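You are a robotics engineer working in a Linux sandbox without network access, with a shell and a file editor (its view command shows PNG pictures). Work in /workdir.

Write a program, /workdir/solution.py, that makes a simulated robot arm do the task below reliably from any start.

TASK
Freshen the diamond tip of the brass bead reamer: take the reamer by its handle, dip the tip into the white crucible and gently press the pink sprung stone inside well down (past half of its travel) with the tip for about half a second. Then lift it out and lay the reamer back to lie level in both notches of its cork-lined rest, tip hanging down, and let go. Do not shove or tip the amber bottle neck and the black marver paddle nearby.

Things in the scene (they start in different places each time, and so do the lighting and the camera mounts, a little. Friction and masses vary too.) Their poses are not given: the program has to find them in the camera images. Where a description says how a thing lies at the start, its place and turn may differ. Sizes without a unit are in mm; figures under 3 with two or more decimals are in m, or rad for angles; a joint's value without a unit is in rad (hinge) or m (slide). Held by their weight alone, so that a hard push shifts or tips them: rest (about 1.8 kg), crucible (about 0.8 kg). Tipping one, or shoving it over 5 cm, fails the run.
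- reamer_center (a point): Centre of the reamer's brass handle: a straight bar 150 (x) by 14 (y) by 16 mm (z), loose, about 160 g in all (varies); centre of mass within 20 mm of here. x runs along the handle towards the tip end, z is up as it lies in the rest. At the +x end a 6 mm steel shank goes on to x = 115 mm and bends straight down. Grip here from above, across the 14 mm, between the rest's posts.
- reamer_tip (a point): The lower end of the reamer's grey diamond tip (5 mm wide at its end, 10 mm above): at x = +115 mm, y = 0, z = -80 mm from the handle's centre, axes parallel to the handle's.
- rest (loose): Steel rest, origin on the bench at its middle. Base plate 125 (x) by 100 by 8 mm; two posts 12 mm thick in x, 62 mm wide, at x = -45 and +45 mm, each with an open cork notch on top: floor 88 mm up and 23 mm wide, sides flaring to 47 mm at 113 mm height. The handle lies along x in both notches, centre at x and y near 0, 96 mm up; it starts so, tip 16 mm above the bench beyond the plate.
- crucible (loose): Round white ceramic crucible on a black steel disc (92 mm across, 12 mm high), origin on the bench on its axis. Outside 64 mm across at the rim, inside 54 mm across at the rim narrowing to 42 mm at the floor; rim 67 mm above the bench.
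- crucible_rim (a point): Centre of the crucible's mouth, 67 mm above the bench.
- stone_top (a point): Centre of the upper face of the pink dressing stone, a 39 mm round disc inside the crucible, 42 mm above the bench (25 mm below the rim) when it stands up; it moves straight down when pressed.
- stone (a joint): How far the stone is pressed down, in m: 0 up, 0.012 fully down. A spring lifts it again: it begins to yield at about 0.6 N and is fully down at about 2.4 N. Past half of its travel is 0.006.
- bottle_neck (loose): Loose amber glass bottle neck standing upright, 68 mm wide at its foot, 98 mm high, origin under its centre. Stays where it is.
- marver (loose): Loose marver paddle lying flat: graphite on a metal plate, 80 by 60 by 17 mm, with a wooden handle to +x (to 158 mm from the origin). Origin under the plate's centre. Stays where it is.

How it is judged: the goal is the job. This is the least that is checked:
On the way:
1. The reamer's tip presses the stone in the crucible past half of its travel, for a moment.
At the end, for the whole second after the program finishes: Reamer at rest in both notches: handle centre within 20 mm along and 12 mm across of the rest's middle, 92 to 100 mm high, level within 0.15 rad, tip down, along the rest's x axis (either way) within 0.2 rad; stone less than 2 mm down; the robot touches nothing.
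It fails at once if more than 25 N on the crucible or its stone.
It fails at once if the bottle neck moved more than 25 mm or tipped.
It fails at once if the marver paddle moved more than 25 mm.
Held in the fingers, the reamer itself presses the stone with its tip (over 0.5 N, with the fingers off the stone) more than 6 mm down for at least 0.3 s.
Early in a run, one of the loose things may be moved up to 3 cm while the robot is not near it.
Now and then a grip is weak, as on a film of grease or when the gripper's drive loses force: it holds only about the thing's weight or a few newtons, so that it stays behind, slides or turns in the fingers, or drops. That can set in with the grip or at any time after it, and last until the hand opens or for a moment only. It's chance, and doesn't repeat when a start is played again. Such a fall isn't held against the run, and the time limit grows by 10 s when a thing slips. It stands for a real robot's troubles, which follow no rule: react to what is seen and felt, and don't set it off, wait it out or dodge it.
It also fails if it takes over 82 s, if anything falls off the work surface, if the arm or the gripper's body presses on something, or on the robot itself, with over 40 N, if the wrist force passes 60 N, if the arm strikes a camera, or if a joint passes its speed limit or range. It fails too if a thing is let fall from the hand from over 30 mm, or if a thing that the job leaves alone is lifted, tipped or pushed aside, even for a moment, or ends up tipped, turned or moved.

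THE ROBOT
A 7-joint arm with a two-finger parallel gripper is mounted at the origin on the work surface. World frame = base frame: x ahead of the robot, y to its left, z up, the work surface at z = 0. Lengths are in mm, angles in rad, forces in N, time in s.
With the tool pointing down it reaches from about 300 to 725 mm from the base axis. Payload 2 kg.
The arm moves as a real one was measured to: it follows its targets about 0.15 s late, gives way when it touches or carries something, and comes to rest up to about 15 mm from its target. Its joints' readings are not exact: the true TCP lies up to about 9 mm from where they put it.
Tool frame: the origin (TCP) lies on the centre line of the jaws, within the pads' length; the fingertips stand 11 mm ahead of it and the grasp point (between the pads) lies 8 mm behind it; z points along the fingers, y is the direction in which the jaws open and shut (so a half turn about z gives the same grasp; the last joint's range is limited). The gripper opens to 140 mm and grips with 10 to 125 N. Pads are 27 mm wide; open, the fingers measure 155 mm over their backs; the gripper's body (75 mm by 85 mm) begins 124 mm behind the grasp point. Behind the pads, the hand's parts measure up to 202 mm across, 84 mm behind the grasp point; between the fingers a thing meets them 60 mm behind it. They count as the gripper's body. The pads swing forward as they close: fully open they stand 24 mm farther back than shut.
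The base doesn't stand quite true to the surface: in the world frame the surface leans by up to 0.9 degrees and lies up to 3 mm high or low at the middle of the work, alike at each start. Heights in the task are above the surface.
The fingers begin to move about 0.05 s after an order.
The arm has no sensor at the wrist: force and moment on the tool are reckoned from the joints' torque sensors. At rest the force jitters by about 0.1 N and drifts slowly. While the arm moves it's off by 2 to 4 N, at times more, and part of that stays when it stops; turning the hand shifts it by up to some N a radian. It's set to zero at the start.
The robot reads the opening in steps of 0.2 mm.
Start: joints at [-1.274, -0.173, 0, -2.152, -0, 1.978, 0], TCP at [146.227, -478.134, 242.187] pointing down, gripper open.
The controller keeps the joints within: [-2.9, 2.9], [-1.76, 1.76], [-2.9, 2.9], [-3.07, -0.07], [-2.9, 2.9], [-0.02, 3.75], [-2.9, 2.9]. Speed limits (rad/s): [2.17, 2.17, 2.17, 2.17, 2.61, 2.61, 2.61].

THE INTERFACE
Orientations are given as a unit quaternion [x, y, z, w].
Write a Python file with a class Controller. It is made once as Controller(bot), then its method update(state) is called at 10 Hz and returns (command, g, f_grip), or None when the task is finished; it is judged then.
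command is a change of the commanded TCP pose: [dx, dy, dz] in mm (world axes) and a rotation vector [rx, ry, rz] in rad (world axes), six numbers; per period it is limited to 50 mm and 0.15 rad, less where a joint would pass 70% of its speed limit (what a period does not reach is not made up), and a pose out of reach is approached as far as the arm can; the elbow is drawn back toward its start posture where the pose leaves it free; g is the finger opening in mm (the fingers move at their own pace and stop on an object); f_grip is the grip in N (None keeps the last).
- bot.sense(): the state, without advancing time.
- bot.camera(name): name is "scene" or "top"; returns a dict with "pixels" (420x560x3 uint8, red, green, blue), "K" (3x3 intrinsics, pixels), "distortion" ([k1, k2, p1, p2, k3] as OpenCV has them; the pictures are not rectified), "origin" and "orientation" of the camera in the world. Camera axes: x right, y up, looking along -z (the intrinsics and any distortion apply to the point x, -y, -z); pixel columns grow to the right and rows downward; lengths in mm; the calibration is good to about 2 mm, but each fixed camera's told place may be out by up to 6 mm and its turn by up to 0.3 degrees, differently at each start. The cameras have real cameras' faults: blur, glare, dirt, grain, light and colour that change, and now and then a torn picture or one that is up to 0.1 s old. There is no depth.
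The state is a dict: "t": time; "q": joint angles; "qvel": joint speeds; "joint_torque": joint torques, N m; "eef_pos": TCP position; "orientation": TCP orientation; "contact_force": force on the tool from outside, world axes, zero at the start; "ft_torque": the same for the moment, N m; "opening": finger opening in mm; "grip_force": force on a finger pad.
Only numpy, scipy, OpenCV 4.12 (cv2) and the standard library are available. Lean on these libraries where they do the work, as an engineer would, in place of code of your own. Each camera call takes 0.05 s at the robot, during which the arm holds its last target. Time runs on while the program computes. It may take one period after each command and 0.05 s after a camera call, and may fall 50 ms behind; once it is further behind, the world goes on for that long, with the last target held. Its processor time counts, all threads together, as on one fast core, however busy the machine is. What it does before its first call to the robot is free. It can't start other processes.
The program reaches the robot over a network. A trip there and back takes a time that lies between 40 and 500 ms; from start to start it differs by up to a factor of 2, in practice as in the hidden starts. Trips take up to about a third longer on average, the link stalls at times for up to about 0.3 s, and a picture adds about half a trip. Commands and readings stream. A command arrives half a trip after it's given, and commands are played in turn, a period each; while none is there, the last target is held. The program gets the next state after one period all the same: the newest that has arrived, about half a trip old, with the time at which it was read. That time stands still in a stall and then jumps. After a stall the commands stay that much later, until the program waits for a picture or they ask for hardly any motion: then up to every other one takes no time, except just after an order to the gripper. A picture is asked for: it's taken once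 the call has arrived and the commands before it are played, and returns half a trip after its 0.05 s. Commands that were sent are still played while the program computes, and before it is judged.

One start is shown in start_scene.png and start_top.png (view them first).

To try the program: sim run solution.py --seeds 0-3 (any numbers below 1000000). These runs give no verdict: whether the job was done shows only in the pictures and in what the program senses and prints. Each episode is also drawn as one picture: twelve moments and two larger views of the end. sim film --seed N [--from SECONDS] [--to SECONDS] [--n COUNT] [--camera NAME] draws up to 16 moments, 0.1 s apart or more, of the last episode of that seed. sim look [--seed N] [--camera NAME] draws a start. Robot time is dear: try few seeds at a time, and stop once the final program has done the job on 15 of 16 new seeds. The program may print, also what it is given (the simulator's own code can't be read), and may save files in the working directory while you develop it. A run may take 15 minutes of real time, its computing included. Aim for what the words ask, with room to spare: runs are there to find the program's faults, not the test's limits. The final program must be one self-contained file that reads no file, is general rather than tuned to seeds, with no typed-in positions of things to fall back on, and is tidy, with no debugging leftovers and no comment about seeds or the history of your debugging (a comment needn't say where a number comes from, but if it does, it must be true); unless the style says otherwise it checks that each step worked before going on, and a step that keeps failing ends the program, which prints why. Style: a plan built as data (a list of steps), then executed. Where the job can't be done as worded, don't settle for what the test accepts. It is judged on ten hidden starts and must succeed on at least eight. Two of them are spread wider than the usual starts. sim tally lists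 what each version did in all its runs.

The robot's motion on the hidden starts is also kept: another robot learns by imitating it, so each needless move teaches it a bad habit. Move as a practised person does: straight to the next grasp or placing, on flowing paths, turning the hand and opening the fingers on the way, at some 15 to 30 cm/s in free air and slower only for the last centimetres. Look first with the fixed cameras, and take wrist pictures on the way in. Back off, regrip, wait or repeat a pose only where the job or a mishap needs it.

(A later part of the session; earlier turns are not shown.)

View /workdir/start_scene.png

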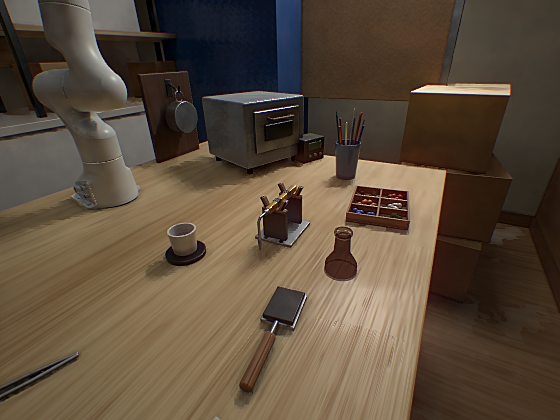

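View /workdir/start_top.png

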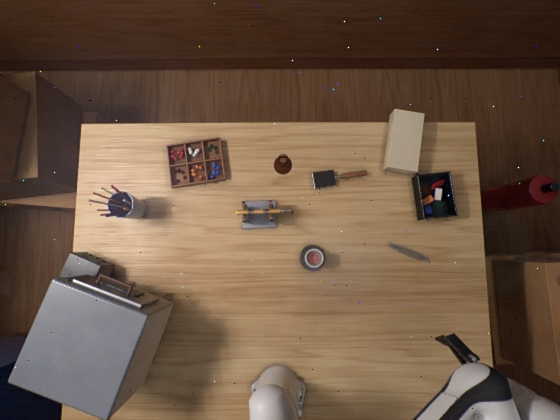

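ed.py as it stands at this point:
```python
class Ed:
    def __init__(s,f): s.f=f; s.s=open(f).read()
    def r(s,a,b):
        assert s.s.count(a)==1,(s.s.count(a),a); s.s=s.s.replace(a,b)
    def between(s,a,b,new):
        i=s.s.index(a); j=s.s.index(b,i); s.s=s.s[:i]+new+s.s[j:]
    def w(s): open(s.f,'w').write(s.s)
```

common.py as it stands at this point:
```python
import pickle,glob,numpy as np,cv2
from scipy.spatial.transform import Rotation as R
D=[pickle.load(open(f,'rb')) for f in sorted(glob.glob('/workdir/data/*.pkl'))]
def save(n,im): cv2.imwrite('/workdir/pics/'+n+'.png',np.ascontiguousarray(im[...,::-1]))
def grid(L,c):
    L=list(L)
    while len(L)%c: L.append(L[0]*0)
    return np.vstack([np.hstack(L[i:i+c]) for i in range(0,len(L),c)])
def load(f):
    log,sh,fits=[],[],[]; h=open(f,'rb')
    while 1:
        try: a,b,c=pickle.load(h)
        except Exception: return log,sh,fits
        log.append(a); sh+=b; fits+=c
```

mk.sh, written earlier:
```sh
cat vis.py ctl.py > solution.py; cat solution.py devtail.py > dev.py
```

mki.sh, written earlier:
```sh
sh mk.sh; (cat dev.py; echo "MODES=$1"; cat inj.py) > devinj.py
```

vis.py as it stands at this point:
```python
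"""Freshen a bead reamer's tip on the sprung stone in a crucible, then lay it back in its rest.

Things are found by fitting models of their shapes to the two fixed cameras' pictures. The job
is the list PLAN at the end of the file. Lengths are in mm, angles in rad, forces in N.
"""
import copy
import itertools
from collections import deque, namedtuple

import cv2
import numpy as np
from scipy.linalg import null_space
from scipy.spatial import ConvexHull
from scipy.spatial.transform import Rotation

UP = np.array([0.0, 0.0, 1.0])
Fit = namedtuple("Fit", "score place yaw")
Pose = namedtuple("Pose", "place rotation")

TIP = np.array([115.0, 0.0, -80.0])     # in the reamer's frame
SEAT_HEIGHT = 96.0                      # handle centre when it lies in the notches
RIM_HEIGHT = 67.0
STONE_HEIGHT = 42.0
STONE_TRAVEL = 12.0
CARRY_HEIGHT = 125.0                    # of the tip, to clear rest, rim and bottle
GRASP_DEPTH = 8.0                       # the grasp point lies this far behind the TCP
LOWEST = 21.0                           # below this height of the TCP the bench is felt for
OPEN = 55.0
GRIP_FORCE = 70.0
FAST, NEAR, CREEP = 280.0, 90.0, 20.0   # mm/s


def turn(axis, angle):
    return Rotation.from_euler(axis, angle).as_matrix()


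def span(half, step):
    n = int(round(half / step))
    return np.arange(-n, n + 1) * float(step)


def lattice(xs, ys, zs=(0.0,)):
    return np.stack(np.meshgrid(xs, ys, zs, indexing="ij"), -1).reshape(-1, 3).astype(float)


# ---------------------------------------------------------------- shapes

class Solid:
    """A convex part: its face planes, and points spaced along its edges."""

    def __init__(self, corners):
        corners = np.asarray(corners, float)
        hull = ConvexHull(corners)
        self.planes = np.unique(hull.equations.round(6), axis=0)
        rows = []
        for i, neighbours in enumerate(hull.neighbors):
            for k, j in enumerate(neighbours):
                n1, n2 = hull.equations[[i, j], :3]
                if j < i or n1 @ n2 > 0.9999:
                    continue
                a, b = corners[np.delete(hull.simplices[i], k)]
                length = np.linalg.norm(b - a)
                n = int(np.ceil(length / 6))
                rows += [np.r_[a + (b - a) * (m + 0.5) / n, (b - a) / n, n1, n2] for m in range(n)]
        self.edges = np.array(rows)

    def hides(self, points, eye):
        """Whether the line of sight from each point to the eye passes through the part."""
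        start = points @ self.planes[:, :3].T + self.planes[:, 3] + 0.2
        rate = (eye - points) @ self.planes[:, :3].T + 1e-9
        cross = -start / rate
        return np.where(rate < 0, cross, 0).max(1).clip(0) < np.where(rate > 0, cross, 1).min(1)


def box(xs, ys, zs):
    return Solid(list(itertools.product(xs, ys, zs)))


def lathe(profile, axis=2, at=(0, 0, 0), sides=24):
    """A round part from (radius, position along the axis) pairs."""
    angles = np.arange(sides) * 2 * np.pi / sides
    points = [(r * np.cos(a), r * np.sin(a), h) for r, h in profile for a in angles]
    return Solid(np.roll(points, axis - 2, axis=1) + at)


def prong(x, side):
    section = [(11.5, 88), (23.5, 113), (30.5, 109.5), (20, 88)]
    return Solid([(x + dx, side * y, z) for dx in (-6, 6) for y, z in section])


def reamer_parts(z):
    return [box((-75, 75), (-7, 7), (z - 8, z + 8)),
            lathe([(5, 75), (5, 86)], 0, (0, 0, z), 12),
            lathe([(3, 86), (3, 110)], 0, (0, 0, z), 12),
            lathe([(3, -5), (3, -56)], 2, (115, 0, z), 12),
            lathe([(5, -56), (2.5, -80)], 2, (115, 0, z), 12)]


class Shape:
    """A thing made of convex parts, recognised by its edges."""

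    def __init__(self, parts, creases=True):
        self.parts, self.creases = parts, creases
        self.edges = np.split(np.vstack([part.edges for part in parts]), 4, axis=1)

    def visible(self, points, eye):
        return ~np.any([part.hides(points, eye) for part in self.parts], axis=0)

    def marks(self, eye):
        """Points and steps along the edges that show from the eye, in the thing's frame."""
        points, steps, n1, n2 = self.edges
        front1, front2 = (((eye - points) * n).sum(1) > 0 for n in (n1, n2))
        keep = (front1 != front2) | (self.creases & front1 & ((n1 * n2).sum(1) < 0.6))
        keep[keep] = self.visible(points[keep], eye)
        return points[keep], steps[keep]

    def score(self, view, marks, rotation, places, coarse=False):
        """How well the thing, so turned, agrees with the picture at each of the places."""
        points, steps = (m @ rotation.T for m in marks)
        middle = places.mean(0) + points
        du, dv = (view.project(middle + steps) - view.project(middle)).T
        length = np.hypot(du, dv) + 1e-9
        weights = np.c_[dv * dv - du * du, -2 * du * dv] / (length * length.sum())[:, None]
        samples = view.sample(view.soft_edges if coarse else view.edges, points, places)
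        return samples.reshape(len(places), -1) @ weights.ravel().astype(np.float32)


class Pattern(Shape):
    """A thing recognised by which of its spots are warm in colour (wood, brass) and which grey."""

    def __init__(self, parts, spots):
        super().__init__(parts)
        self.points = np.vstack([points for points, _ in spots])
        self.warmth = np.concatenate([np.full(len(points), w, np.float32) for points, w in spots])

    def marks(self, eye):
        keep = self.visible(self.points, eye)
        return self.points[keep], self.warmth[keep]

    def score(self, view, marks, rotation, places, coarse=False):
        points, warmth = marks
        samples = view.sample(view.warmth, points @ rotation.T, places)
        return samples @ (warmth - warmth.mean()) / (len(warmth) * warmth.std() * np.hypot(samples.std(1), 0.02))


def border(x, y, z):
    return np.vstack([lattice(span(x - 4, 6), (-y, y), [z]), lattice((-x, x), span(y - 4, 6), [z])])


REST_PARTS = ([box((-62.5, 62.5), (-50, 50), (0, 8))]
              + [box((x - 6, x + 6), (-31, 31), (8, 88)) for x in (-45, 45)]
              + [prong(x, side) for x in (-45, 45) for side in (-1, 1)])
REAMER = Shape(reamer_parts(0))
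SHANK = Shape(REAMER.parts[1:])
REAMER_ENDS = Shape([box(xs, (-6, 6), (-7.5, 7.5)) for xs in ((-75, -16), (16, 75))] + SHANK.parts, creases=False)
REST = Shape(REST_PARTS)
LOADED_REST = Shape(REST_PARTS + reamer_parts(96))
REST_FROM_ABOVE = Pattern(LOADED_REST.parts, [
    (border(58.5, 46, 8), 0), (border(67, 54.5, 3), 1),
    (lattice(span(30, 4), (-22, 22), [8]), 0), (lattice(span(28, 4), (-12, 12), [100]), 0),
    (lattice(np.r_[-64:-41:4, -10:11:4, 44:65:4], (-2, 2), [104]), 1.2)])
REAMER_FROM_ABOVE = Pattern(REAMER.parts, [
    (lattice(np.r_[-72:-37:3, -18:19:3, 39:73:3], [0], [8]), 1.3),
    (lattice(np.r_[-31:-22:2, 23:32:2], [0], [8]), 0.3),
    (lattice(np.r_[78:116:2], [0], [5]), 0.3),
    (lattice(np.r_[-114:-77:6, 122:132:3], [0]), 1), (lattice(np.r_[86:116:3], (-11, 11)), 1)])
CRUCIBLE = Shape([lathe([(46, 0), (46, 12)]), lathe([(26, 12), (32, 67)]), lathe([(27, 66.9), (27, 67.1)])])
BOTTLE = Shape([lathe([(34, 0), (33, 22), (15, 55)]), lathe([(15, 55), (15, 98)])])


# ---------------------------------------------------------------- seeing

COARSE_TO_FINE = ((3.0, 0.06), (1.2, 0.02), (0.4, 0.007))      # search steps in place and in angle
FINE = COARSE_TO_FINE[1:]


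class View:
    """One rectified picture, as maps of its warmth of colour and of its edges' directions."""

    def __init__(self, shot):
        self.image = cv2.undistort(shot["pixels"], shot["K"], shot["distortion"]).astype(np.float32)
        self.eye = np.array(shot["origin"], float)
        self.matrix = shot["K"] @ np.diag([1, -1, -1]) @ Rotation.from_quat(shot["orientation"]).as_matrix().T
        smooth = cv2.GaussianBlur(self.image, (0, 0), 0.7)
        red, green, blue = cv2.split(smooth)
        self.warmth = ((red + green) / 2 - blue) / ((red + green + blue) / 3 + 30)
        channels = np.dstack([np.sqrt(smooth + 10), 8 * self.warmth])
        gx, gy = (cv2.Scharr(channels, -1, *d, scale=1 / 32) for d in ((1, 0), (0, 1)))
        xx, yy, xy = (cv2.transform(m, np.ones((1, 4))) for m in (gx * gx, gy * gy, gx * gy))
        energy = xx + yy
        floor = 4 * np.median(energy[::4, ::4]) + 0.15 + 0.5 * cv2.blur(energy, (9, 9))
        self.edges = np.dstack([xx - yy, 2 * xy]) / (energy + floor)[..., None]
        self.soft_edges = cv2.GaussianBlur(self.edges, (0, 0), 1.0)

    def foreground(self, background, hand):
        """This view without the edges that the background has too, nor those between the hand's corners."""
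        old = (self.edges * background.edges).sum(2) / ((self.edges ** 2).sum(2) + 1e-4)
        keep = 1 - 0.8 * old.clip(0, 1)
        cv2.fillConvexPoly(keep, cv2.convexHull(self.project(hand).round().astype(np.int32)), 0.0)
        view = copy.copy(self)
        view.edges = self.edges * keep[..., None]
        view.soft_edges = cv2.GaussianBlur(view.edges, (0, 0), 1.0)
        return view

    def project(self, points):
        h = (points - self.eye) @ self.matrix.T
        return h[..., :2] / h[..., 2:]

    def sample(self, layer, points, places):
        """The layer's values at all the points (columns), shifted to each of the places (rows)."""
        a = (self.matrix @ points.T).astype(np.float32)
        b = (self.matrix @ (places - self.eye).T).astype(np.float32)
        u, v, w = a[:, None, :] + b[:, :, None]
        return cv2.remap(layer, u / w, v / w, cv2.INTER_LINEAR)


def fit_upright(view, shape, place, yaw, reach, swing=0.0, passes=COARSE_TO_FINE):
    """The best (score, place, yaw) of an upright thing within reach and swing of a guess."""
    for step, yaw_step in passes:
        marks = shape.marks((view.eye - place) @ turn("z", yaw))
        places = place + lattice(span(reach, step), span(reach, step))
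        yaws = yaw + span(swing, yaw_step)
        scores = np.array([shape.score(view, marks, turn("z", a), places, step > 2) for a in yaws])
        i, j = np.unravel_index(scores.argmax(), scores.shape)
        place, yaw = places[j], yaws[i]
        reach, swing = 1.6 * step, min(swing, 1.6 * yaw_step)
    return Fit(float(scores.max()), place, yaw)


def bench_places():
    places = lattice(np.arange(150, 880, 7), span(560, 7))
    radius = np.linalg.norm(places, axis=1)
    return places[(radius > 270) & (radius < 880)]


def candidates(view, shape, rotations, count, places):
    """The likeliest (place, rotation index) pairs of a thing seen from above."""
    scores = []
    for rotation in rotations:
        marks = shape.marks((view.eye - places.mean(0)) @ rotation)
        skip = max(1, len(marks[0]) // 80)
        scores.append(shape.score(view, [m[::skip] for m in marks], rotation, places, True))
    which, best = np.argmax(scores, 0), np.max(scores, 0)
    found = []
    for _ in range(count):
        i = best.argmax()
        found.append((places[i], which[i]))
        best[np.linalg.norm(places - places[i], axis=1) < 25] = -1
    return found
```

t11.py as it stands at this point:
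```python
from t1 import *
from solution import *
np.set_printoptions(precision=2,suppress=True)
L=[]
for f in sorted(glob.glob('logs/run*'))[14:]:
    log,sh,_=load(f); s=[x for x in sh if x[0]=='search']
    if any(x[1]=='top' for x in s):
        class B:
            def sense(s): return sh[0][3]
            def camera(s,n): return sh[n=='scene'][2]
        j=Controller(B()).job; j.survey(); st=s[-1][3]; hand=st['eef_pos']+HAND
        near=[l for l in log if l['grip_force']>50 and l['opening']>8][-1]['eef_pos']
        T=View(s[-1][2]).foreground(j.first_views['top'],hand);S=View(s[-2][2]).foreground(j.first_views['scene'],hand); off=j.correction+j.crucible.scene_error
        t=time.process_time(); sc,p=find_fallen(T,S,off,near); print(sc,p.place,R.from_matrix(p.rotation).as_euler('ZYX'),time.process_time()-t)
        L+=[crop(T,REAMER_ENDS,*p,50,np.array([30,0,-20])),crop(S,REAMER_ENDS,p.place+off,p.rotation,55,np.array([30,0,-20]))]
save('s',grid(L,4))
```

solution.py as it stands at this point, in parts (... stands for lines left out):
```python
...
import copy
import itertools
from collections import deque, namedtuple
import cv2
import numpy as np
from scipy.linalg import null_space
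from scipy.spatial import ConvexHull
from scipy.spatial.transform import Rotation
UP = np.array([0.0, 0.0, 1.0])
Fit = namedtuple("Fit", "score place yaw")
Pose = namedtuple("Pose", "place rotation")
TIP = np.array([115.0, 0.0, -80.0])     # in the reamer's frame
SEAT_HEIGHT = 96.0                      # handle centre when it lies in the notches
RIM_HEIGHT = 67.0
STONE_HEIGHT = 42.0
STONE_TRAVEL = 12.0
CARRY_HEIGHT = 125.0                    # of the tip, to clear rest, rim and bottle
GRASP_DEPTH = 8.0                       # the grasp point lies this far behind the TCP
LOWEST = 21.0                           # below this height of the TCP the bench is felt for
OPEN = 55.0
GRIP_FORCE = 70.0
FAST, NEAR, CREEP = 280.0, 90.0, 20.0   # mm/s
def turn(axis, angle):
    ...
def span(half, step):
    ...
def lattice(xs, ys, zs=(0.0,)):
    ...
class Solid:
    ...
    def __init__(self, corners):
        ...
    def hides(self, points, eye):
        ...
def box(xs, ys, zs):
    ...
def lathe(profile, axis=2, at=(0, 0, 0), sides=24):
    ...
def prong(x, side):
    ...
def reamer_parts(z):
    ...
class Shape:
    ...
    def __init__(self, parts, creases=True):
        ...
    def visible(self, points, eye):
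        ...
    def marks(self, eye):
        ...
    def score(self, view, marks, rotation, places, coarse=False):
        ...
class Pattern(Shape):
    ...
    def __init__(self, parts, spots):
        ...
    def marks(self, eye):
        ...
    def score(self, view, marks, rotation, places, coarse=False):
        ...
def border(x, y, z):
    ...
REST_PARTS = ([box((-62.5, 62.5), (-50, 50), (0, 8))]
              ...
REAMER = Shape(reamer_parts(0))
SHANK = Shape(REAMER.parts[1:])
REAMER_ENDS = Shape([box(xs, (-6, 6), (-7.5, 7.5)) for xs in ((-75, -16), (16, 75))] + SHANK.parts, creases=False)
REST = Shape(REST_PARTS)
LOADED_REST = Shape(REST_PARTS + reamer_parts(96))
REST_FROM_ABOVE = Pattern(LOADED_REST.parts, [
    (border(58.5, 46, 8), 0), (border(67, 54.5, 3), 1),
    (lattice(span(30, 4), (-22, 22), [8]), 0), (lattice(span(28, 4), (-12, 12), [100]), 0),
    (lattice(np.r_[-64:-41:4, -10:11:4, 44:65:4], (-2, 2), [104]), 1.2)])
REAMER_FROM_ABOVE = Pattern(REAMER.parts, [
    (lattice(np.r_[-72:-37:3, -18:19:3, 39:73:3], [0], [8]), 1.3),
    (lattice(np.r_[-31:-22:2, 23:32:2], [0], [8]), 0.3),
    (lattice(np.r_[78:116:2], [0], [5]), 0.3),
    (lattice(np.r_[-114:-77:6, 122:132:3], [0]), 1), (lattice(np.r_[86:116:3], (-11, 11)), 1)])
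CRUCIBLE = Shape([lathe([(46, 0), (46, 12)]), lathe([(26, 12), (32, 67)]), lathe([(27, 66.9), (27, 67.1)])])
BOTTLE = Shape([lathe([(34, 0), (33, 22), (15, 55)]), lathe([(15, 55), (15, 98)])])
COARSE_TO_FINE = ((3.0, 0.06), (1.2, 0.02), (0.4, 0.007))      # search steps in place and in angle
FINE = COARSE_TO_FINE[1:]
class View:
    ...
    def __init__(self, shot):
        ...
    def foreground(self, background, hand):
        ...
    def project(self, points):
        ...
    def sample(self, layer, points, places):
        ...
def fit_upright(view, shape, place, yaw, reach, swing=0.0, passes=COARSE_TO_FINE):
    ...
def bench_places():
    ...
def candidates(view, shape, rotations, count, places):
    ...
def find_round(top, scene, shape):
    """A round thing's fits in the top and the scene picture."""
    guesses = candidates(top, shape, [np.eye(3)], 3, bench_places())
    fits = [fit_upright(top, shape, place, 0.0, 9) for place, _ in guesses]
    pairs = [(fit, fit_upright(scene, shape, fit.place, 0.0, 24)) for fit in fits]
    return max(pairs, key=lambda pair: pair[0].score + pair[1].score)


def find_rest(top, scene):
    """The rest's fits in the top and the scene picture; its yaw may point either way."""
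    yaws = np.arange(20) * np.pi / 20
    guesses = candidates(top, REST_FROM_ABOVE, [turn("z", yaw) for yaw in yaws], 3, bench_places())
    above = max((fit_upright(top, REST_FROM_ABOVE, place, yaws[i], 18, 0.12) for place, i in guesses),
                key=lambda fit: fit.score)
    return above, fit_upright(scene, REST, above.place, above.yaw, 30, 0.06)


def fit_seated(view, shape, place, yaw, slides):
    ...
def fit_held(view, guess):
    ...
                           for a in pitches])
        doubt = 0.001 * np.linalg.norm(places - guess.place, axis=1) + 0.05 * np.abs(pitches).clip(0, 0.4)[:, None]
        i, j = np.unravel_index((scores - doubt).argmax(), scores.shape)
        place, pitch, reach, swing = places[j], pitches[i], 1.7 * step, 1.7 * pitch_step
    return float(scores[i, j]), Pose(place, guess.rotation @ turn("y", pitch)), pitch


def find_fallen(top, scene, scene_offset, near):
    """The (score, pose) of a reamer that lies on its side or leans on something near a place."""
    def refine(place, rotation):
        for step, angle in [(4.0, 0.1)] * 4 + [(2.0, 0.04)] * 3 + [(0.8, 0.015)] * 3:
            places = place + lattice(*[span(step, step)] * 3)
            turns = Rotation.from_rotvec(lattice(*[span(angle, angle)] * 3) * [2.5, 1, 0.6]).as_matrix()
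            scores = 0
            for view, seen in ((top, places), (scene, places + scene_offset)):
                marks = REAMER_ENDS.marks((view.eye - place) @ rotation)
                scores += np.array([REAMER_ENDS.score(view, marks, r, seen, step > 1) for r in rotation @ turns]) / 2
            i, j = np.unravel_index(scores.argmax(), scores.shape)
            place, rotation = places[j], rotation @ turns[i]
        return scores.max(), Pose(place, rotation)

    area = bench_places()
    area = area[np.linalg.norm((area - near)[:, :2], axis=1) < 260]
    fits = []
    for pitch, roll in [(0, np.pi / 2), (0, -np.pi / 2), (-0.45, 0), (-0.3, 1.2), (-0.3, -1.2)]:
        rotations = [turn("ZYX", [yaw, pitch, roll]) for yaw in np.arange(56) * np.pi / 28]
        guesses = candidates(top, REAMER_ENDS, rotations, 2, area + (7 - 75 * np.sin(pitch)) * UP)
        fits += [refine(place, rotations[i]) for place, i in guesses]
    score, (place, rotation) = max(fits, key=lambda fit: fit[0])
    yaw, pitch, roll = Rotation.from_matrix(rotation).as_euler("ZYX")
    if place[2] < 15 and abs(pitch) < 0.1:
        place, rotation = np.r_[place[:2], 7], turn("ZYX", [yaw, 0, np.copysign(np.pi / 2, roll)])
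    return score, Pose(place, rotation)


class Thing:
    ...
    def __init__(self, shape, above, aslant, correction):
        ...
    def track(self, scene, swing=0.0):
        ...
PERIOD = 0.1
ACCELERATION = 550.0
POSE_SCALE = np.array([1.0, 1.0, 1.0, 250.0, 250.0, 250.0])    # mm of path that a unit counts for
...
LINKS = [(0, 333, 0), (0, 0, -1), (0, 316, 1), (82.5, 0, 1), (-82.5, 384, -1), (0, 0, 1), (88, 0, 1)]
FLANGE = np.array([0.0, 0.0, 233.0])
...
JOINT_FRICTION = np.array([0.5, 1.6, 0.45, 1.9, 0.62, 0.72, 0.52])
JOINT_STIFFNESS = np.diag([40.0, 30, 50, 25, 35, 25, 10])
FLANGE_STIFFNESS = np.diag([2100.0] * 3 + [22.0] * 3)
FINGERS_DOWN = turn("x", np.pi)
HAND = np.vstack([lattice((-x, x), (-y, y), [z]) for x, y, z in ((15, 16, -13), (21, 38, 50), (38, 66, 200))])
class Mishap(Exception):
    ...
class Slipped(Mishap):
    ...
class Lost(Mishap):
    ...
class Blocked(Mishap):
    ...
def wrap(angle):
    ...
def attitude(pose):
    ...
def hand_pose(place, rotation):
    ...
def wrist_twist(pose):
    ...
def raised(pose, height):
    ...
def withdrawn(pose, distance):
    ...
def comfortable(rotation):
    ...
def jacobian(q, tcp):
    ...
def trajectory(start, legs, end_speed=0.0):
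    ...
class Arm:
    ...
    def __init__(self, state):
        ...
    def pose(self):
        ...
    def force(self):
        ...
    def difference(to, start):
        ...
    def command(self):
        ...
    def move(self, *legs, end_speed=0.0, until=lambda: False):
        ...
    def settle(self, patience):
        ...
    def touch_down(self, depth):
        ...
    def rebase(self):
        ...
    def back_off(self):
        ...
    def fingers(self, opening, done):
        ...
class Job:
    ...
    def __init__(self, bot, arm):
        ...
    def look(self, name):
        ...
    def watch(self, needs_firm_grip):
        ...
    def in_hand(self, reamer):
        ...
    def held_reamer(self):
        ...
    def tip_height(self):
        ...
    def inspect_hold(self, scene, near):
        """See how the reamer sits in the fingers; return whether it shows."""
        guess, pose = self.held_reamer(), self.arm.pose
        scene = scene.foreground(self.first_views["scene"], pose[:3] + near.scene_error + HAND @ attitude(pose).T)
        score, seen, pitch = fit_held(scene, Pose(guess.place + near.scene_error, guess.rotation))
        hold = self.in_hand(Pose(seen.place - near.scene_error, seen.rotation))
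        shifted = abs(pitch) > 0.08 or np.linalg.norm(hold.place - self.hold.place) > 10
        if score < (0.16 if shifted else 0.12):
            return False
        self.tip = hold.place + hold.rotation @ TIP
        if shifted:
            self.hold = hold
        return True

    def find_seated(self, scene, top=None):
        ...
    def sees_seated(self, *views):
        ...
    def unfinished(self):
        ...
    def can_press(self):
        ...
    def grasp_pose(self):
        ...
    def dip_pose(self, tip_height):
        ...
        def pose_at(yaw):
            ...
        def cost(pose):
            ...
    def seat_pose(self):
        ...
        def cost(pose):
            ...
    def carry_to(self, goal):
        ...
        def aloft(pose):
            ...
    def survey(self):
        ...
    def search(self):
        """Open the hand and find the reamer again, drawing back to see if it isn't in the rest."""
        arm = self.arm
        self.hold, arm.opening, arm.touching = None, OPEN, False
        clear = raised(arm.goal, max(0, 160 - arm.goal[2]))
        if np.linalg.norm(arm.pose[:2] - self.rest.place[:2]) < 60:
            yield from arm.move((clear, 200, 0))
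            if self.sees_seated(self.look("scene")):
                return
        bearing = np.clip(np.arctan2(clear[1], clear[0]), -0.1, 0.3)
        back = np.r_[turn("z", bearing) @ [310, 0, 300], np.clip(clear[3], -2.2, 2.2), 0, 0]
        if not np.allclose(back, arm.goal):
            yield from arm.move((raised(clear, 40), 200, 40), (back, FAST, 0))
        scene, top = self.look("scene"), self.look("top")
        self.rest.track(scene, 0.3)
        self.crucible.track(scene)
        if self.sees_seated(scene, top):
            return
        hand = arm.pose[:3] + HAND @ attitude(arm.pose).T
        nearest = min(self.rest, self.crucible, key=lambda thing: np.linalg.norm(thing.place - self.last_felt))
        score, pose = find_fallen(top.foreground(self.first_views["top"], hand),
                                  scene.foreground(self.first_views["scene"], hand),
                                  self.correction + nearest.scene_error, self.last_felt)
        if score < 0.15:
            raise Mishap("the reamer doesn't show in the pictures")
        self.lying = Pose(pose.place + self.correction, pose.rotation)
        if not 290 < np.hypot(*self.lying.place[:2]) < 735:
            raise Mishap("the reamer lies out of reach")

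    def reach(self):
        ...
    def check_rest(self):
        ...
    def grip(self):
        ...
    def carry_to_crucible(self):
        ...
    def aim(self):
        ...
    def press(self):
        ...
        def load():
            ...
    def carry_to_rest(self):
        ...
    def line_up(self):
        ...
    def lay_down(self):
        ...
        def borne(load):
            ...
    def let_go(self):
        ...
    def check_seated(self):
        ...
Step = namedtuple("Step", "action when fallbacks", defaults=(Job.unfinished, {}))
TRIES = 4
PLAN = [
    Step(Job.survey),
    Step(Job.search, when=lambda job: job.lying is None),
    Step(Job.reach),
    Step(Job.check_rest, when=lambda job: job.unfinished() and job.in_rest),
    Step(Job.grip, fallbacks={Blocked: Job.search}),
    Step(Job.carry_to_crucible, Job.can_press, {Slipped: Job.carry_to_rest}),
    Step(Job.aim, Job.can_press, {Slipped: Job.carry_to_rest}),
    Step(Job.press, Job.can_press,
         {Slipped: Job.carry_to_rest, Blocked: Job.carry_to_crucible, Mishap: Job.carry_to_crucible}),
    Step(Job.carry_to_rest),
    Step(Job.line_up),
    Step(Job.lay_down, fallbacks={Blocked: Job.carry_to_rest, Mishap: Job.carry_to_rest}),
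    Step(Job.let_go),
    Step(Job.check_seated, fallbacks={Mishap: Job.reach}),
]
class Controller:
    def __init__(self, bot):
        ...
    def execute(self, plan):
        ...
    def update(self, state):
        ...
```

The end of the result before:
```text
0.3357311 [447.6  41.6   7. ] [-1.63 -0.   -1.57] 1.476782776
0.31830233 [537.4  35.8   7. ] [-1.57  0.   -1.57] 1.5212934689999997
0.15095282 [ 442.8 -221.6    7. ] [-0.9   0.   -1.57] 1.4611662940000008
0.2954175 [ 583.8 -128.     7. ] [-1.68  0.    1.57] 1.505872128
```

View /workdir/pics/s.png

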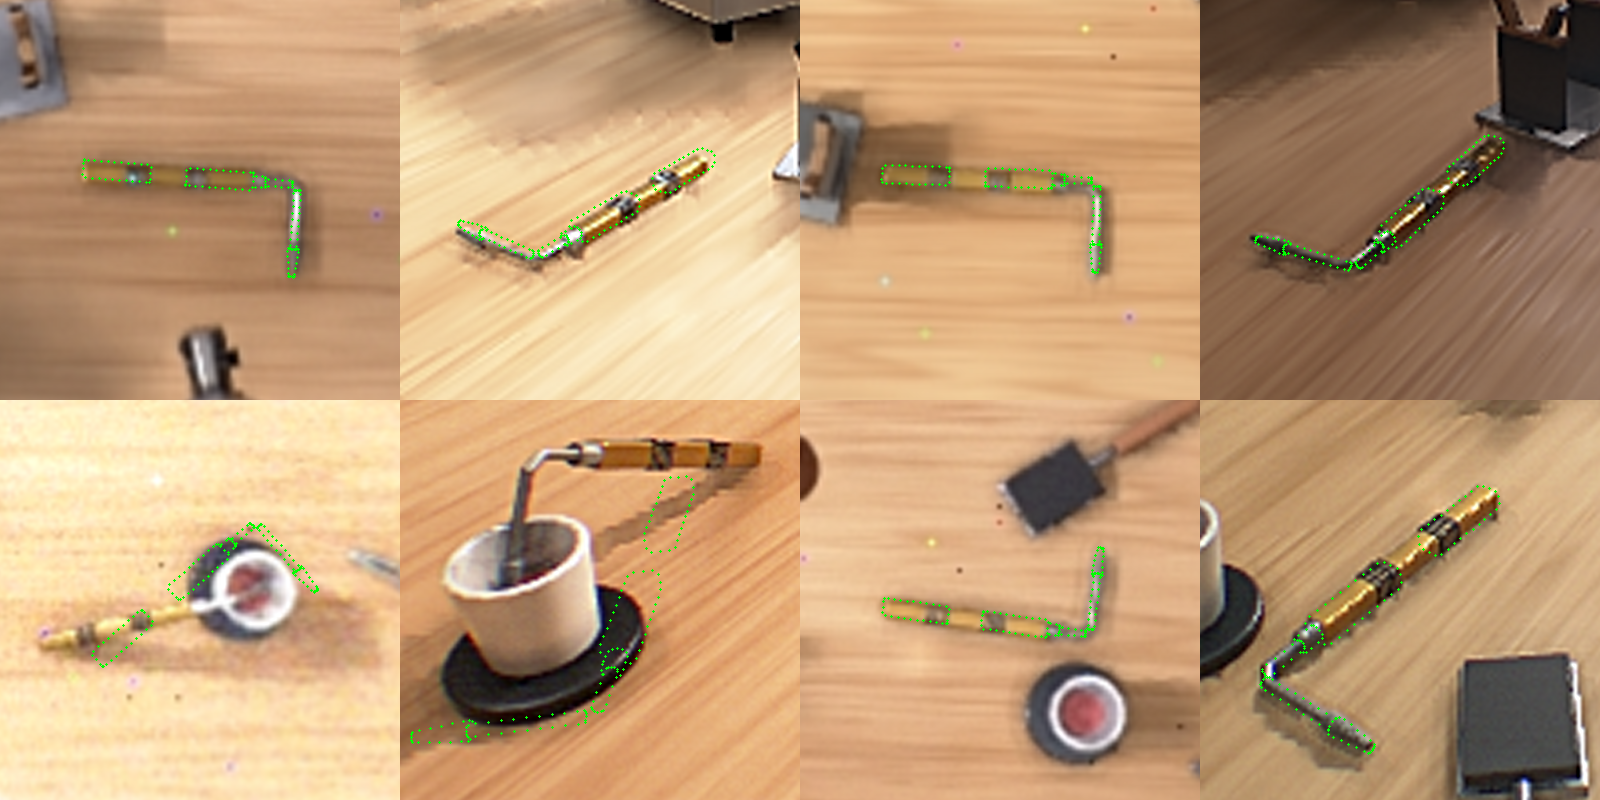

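```bash
cd /workdir; python3 - <<'E'
from ed import Ed
e=Ed('vis.py')
e.between("def candidates(","    which, best",'''def candidates(views, shape, rotations, count, places):
    """The likeliest (place, rotation index) pairs of a thing."""
    scores = np.zeros((len(rotations), len(places)))
    for view, (i, rotation) in itertools.product(views, enumerate(rotations)):
        marks = shape.marks((view.eye - places.mean(0)) @ rotation)
        skip = max(1, len(marks[0]) // 80)
        scores[i] += shape.score(view, [m[::skip] for m in marks], rotation, places, True)
''')
e.r("    def project(self",'''    def corrected(self, error):
        """This view, given that it shows things displaced by the error."""
        view = copy.copy(self)
        view.eye = self.eye - error
        return view

    def project(self''')
e.w()
e=Ed('ctl.py')
e.r("candidates(top, shape","candidates([top], shape"); e.r("candidates(top, REST_","candidates([top], REST_"); e.r("candidates(top, REAMER_ENDS, rotations, 2","candidates(views, REAMER_ENDS, rotations, 3")
e.r("find_fallen(top, scene, scene_offset, near)","find_fallen(views, near)")
e.r("for view, seen in ((top, places), (scene, places + scene_offset)):","for view in views:")
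e.r("r, seen, step > 1) for r in rotation @ turns]) / 2","r, places, step > 1) for r in rotation @ turns])")
e.r("return scores.max(), Pose(place, rotation)","return scores.max() / len(views), Pose(place, rotation)")
e.r("(-0.45, 0)","(-0.55, 0)")
e.between("        score, pose = find_fallen(top.fore","        if not 290",'''        views = (top.foreground(self.first_views["top"], hand).corrected(-self.correction),
                 scene.foreground(self.first_views["scene"], hand).corrected(nearest.scene_error))
        score, pose = find_fallen(views, self.last_felt)
        if score < 0.2:
            raise Mishap("the reamer doesn't show in the pictures")
        self.lying = pose
''')
e.between("        scene = scene.foreground(self.first_views[\"scene\"], pose","        shifted =",'''        hand = pose[:3] + HAND @ attitude(pose).T
        scene = scene.corrected(near.scene_error).foreground(self.first_views["scene"], hand)
        score, seen, pitch = fit_held(scene, guess)
        hold = self.in_hand(seen)
''')
e.w()
e=Ed('t11.py'); e.r("find_fallen(T,S,off,near)","find_fallen([T,S.corrected(off)],near)"); e.w()
E
sh mk.sh; OPENBLAS_NUM_THREADS=1 python3 t11.py;  sh mki.sh "['carry']"; sim run devinj.py --seeds 8 | grep -v -e printed
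```

```text
0.33747667 [446.6  42.    7. ] [-1.61  0.   -1.57] 2.656885474
0.324359 [538.4  35.    7. ] [-1.6   0.   -1.57] 2.520274088
0.27421972 [ 418.6 -173.    43.4] [-1.34 -0.57 -0.02] 2.479744728
0.2953743 [ 583.6 -128.     7. ] [-1.67  0.    1.57] 2.430611208
seed 8: ran (39.59 s, 3.54 s of it while the program computed)
  peaks (forces smoothed over 0.04 s; joint_speed as a share of its limit): {'wrist_N': 8.28, 'joint_speed': 0.71}
    logs/run1799219603567545145.pkl
     seated 0.44 slide 3 yaw -1.35; seated 0.34 slide 2 yaw -1.35; INJECT carry
     track cruc True [15.  3.  0.] 0.000 t 4.8
     hold [-1.81 -1.41 10.31] t 6.3
     weak 7.7:0 weak 7.8:0 weak 7.9:08.0 s, carry_to_crucible: the grip has gone weak
     weak 8.0:0 weak 8.1:0 weak 8.2:0 weak 8.3:08.4 s, carry_to_rest: the reamer slipped out of the fingers
     seated 0.02 slide 3 yaw -1.35; fallen 0.35 [451.8  44.2   7. ] [-1.59  0.   -1.57]
     hold [ 0.1  -3.25 -5.58] t 17.8917
     held 0.21 [-0.62 -0.42  0.42] pitch -0.027
     laid [-3.3   0.4  98.36] t 22.65
     seated 0.34 slide 5 yaw -1.35;24.0 s, check_seated: the reamer has to be taken up again
    27.5 s, grip: the hand didn't get down to the handle
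     seated 0.33 slide 4 yaw -1.35;31.1 s, grip: the hand didn't get down to the handle
     seated 0.33 slide 4 yaw -1.35;34.6 s, grip: the hand didn't get down to the handle
     seated 0.33 slide 4 yaw -1.35;38.2 s, grip: the hand didn't get down to the handle
    Giving up: grip failed 4 times.
seed 8 drawn, picture: /workdir/pics/film_43_8.png
1 run
```

```bash
cd /workdir; python3 - <<'E'
from common import *
np.set_printoptions(precision=2,suppress=True,linewidth=200)
log=load(sorted(glob.glob('logs/run*'))[-1])[0]
for l in log[::2]:
    if 15.5<l['t']<27.6: print('%.1f'%l['t'],l['tag'],l['ref'].round(),(l['eef_pos']-l['ref']).round(),(R.from_quat(l['orientation'])*R.from_quat(l['rot']).inv()).as_rotvec(),l['q'],'%.1f'%abs(l['qvel']).max(),'%.1f'%l['contact_force'][2],l['opening'])
E
sim film --seed 8 --from 16 --to 26 --n 12
```

View /workdir/pics/film_43_8.png

```text
15.7 grip [452.  44.  21.] [-2. -1. 22.] [-0.  0.  0.] [-0.01 -0.02  0.1  -2.55 -0.    2.53  1.68] 0.2 -0.6 54.908
15.9 grip [452.  44.  21.] [-1. -1.  6.] [-0.  0.  0.] [-0.    0.03  0.1  -2.55 -0.01  2.57  1.69] 0.2 0.7 54.908
16.1 grip [452.  44.  19.] [-0. -0. -0.] [-0.  0.  0.] [ 0.01  0.05  0.09 -2.55 -0.01  2.6   1.69] 0.0 -0.6 54.908
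16.3 grip [452.  44.  16.] [ 0. -0.  2.] [-0.  0.  0.] [ 0.01  0.05  0.09 -2.55 -0.01  2.6   1.69] 0.0 -0.2 54.908
16.5 grip [452.  44.  13.] [ 0. -0.  5.] [-0. -0.  0.] [ 0.02  0.05  0.08 -2.55 -0.01  2.6   1.69] 0.0 -0.0 54.908
16.7 grip [452.  44.  10.] [ 0. -0.  5.] [-0.  0.  0.] [ 0.02  0.05  0.08 -2.55 -0.01  2.61  1.69] 0.0 0.3 54.908
16.9 grip [452.  44.   8.] [ 0. -0.  5.] [-0.  0.  0.] [ 0.02  0.06  0.07 -2.55 -0.01  2.61  1.69] 0.0 0.2 54.908
17.1 grip [452.  44.   5.] [ 1. -0.  5.] [0. 0. 0.] [ 0.03  0.07  0.07 -2.55 -0.01  2.62  1.69] 0.0 0.3 54.908
17.3 grip [452.  44.  10.] [ 1. -0. -1.] [-0.  0.  0.] [ 0.03  0.07  0.06 -2.55 -0.01  2.62  1.69] 0.0 7.5 54.908
17.5 grip [452.  44.  12.] [ 1. -0. -2.] [-0.  0.  0.] [ 0.04  0.07  0.06 -2.55 -0.01  2.62  1.69] 0.0 8.1 54.908
17.6 grip [452.  44.  12.] [ 1. -0. -2.] [-0. -0.  0.] [ 0.04  0.07  0.06 -2.55 -0.01  2.62  1.69] 0.0 2.8 54.908
17.9 to_rest [452.  44.  14.] [ 3.  0. -2.] [-0.   -0.01  0.  ] [ 0.04  0.07  0.06 -2.55 -0.01  2.62  1.69] 0.0 -2.0 11.872
18.1 to_rest [452.  44.  35.] [  3.   0. -23.] [-0.   -0.01  0.  ] [ 0.04  0.07  0.05 -2.55 -0.01  2.62  1.69] 0.0 1.0 11.872
18.3 to_rest [452.  44.  72.] [  3.   0. -60.] [-0.   -0.01  0.  ] [ 0.05  0.07  0.05 -2.55 -0.01  2.62  1.69] 0.0 -1.8 11.872
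18.5 to_rest [452.  44. 111.] [  2.  -0. -92.] [-0. -0.  0.] [ 0.05  0.05  0.05 -2.55 -0.01  2.6   1.69] 0.3 -4.4 11.872
18.7 to_rest [455.  49. 148.] [  4.  -6. -92.] [-0.01  0.02 -0.01] [ 0.05 -0.03  0.05 -2.51 -0.01  2.49  1.69] 0.7 -4.3 11.872
18.9 to_rest [465.  68. 167.] [ -7. -25. -67.] [-0.01  0.11 -0.03] [ 0.05 -0.12  0.05 -2.48 -0.01  2.37  1.69] 0.6 -2.2 11.872
19.1 to_rest [480.  94. 171.] [-21. -49. -33.] [-0.01  0.22 -0.07] [ 0.06 -0.19  0.05 -2.46 -0.    2.28  1.69] 0.4 -2.3 11.872
19.3 to_rest [498. 126. 176.] [-32. -66. -11.] [-0.02  0.31 -0.09] [ 0.08 -0.26  0.05 -2.47 -0.    2.29  1.7 ] 0.3 -0.8 11.872
19.5 to_rest [517. 158. 180.] [-40. -69. -12.] [-0.04  0.35 -0.1 ] [ 0.11 -0.3   0.09 -2.54 -0.    2.42  1.73] 0.9 -1.6 11.872
19.7 to_rest [533. 187. 182.] [-39. -66. -16.] [-0.05  0.35 -0.11] [ 0.13 -0.32  0.13 -2.62 -0.02  2.62  1.77] 1.1 -2.5 11.872
19.9 to_rest [542. 203. 173.] [-31. -47.  -1.] [-0.04  0.26 -0.08] [ 0.13 -0.33  0.2  -2.71 -0.09  2.86  1.86] 1.2 -4.0 11.872
20.1 to_rest [542. 204. 156.] [-18. -20.  25.] [-0.03  0.11 -0.04] [-0.02 -0.32  0.38 -2.77 -0.23  3.1   1.99] 1.3 -4.3 11.872
20.3 to_rest [542. 204. 153.] [ -8. -10.  23.] [-0.03  0.04 -0.02] [-0.28 -0.3   0.64 -2.79 -0.28  3.24  2.06] 1.5 -4.2 11.872
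20.5 to_rest [542. 204. 153.] [-5. -6.  5.] [-0.03  0.02 -0.01] [-0.54 -0.27  0.9  -2.8  -0.28  3.35  2.07] 0.8 -4.9 11.872
21.1 lay_down [542. 204. 144.] [-4. -4.  9.] [ 0.    0.03 -0.01] [-0.58 -0.24  0.94 -2.8  -0.26  3.39  2.05] 0.0 -5.4 11.872
21.3 lay_down [542. 204. 127.] [-4. -3. 25.] [ 0.    0.03 -0.01] [-0.59 -0.23  0.95 -2.8  -0.24  3.39  2.04] 0.2 -5.0 11.872
21.6 lay_down [542. 204. 114.] [-6.  1. 27.] [-0.    0.03  0.  ] [-0.72 -0.22  1.11 -2.81 -0.14  3.43  1.96] 1.3 -5.2 11.872
21.8 lay_down [542. 204. 108.] [-7.  0. 15.] [-0.    0.03  0.  ] [-0.98 -0.19  1.4  -2.81 -0.04  3.49  1.89] 1.5 -4.1 11.872
22.0 lay_down [542. 204. 104.] [-6. -1.  6.] [0.   0.02 0.01] [-1.25 -0.19  1.67 -2.81 -0.03  3.55  1.88] 1.0 -4.1 11.872
22.1 lay_down [542. 204. 100.] [-4. -3.  7.] [0.   0.02 0.  ] [-1.34 -0.19  1.75 -2.81 -0.03  3.57  1.88] 0.1 -3.5 11.872
22.4 lay_down [542. 204.  97.] [-4. -2.  9.] [-0.    0.01  0.01] [-1.36 -0.2   1.78 -2.81 -0.03  3.57  1.88] 0.2 -3.7 11.872
22.6 lay_down [542. 204.  93.] [-1. -3. 12.] [-0.01 -0.   -0.  ] [-1.4  -0.23  1.83 -2.81 -0.03  3.59  1.9 ] 0.2 -2.7 11.872
22.8 let_go [542. 204.  93.] [ 2. -3. 11.] [-0.01 -0.01 -0.01] [-1.44 -0.24  1.86 -2.8  -0.03  3.61  1.92] 0.2 -0.4 11.872
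22.9 let_go [541. 204.  95.] [ 4. -5.  6.] [-0.01 -0.01 -0.01] [-1.47 -0.26  1.9  -2.8  -0.04  3.62  1.93] 0.1 -2.6 42.4
23.2 let_go [528. 201. 109.] [ 16.  -3. -10.] [-0.02 -0.01 -0.01] [-1.48 -0.27  1.9  -2.8  -0.04  3.62  1.93] 0.0 -2.1 54.908
23.4 let_go [507. 196. 133.] [ 39.   1. -28.] [-0.01 -0.02 -0.01] [-1.43 -0.26  1.85 -2.81 -0.05  3.62  1.93] 0.8 -5.3 54.908
23.6 let_go [494. 194. 146.] [ 45.   4. -25.] [-0.01 -0.02 -0.  ] [-1.16 -0.22  1.6  -2.84  0.01  3.59  1.87] 1.5 -4.6 54.908
23.7 reach [493. 193. 148.] [ 32.   4. -22.] [ 0.   -0.02 -0.  ] [-0.88 -0.2   1.33 -2.87  0.02  3.55  1.85] 1.5 -4.6 54.908
24.2 reach [499. 194. 148.] [ 15.   5. -17.] [ 0.03 -0.09  0.01] [-0.62 -0.2   1.07 -2.9   0.01  3.54  1.85] 0.0 -4.3 54.908
24.4 reach [508. 195. 147.] [  6.  -1. -20.] [ 0.04 -0.2  -0.  ] [-0.61 -0.21  1.05 -2.89  0.01  3.48  1.85] 0.6 -5.0 54.908
24.6 reach [519. 196. 147.] [  5.  -6. -15.] [ 0.03 -0.27 -0.01] [-0.48 -0.23  0.9  -2.81 -0.03  3.29  1.85] 1.3 -3.9 54.908
24.8 reach [529. 197. 147.] [ 4. -8. -3.] [ 0.03 -0.31 -0.03] [-0.32 -0.21  0.72 -2.68 -0.04  3.03  1.84] 1.2 -2.9 54.908
25.0 reach [539. 199. 146.] [ 0. -4. -2.] [ 0.04 -0.3  -0.01] [-0.23 -0.13  0.61 -2.52 -0.05  2.78  1.79] 1.2 -1.9 54.908
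25.2 reach [544. 199. 146.] [ 5. -2. -5.] [ 0.03 -0.22 -0.  ] [-0.2  -0.01  0.57 -2.32 -0.08  2.55  1.79] 1.2 -0.3 54.908
25.4 grip [545. 199. 144.] [15. -2. -5.] [ 0.01 -0.11  0.01] [-0.16  0.13  0.52 -2.12 -0.13  2.33  1.79] 0.9 0.4 54.908
25.8 grip [545. 199. 129.] [21.  1.  0.] [-0.01 -0.    0.01] [-0.09  0.25  0.46 -1.96 -0.14  2.18  1.79] 0.0 0.3 54.908
26.0 grip [545. 199. 113.] [21. -0. 15.] [-0.01 -0.    0.  ] [-0.07  0.25  0.44 -1.96 -0.14  2.18  1.79] 0.2 1.8 54.908
26.1 grip [545. 199.  97.] [20. -1. 27.] [-0.01 -0.    0.  ] [-0.06  0.25  0.42 -1.97 -0.14  2.19  1.79] 0.2 2.1 54.908
26.4 grip [545. 199.  88.] [16. -2. 13.] [-0.01 -0.    0.01] [-0.01  0.26  0.37 -2.01 -0.14  2.25  1.79] 0.1 1.1 54.908
26.6 grip [545. 199.  88.] [16. -3.  4.] [-0.01 -0.    0.01] [ 0.01  0.27  0.35 -2.01 -0.14  2.27  1.79] 0.2 2.0 54.908
26.8 grip [545. 199.  88.] [ 14.  -3. -11.] [-0.01 -0.    0.01] [ 0.04  0.29  0.32 -2.03 -0.14  2.3   1.79] 0.1 -0.3 54.908
27.0 grip [545. 199.  88.] [ 16.  -2. -13.] [-0.01 -0.01  0.01] [ 0.05  0.29  0.3  -2.03 -0.14  2.31  1.79] 0.1 0.8 54.908
27.2 grip [545. 199.  88.] [ 15.  -0. -13.] [-0.01 -0.01 -0.  ] [ 0.07  0.29  0.29 -2.03 -0.13  2.31  1.79] 0.1 -0.3 54.908
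27.4 grip [545. 199.  88.] [ 15.   1. -11.] [-0.   -0.01 -0.01] [ 0.09  0.29  0.27 -2.04 -0.11  2.31  1.79] 0.1 -0.9 54.908
27.6 search [545. 199.  97.] [ 13.   1. -19.] [-0.   -0.01 -0.01] [ 0.1   0.28  0.26 -2.04 -0.1   2.31  1.77] 0.1 -0.9 54.908
picture: /workdir/pics/part_0_8.png
```

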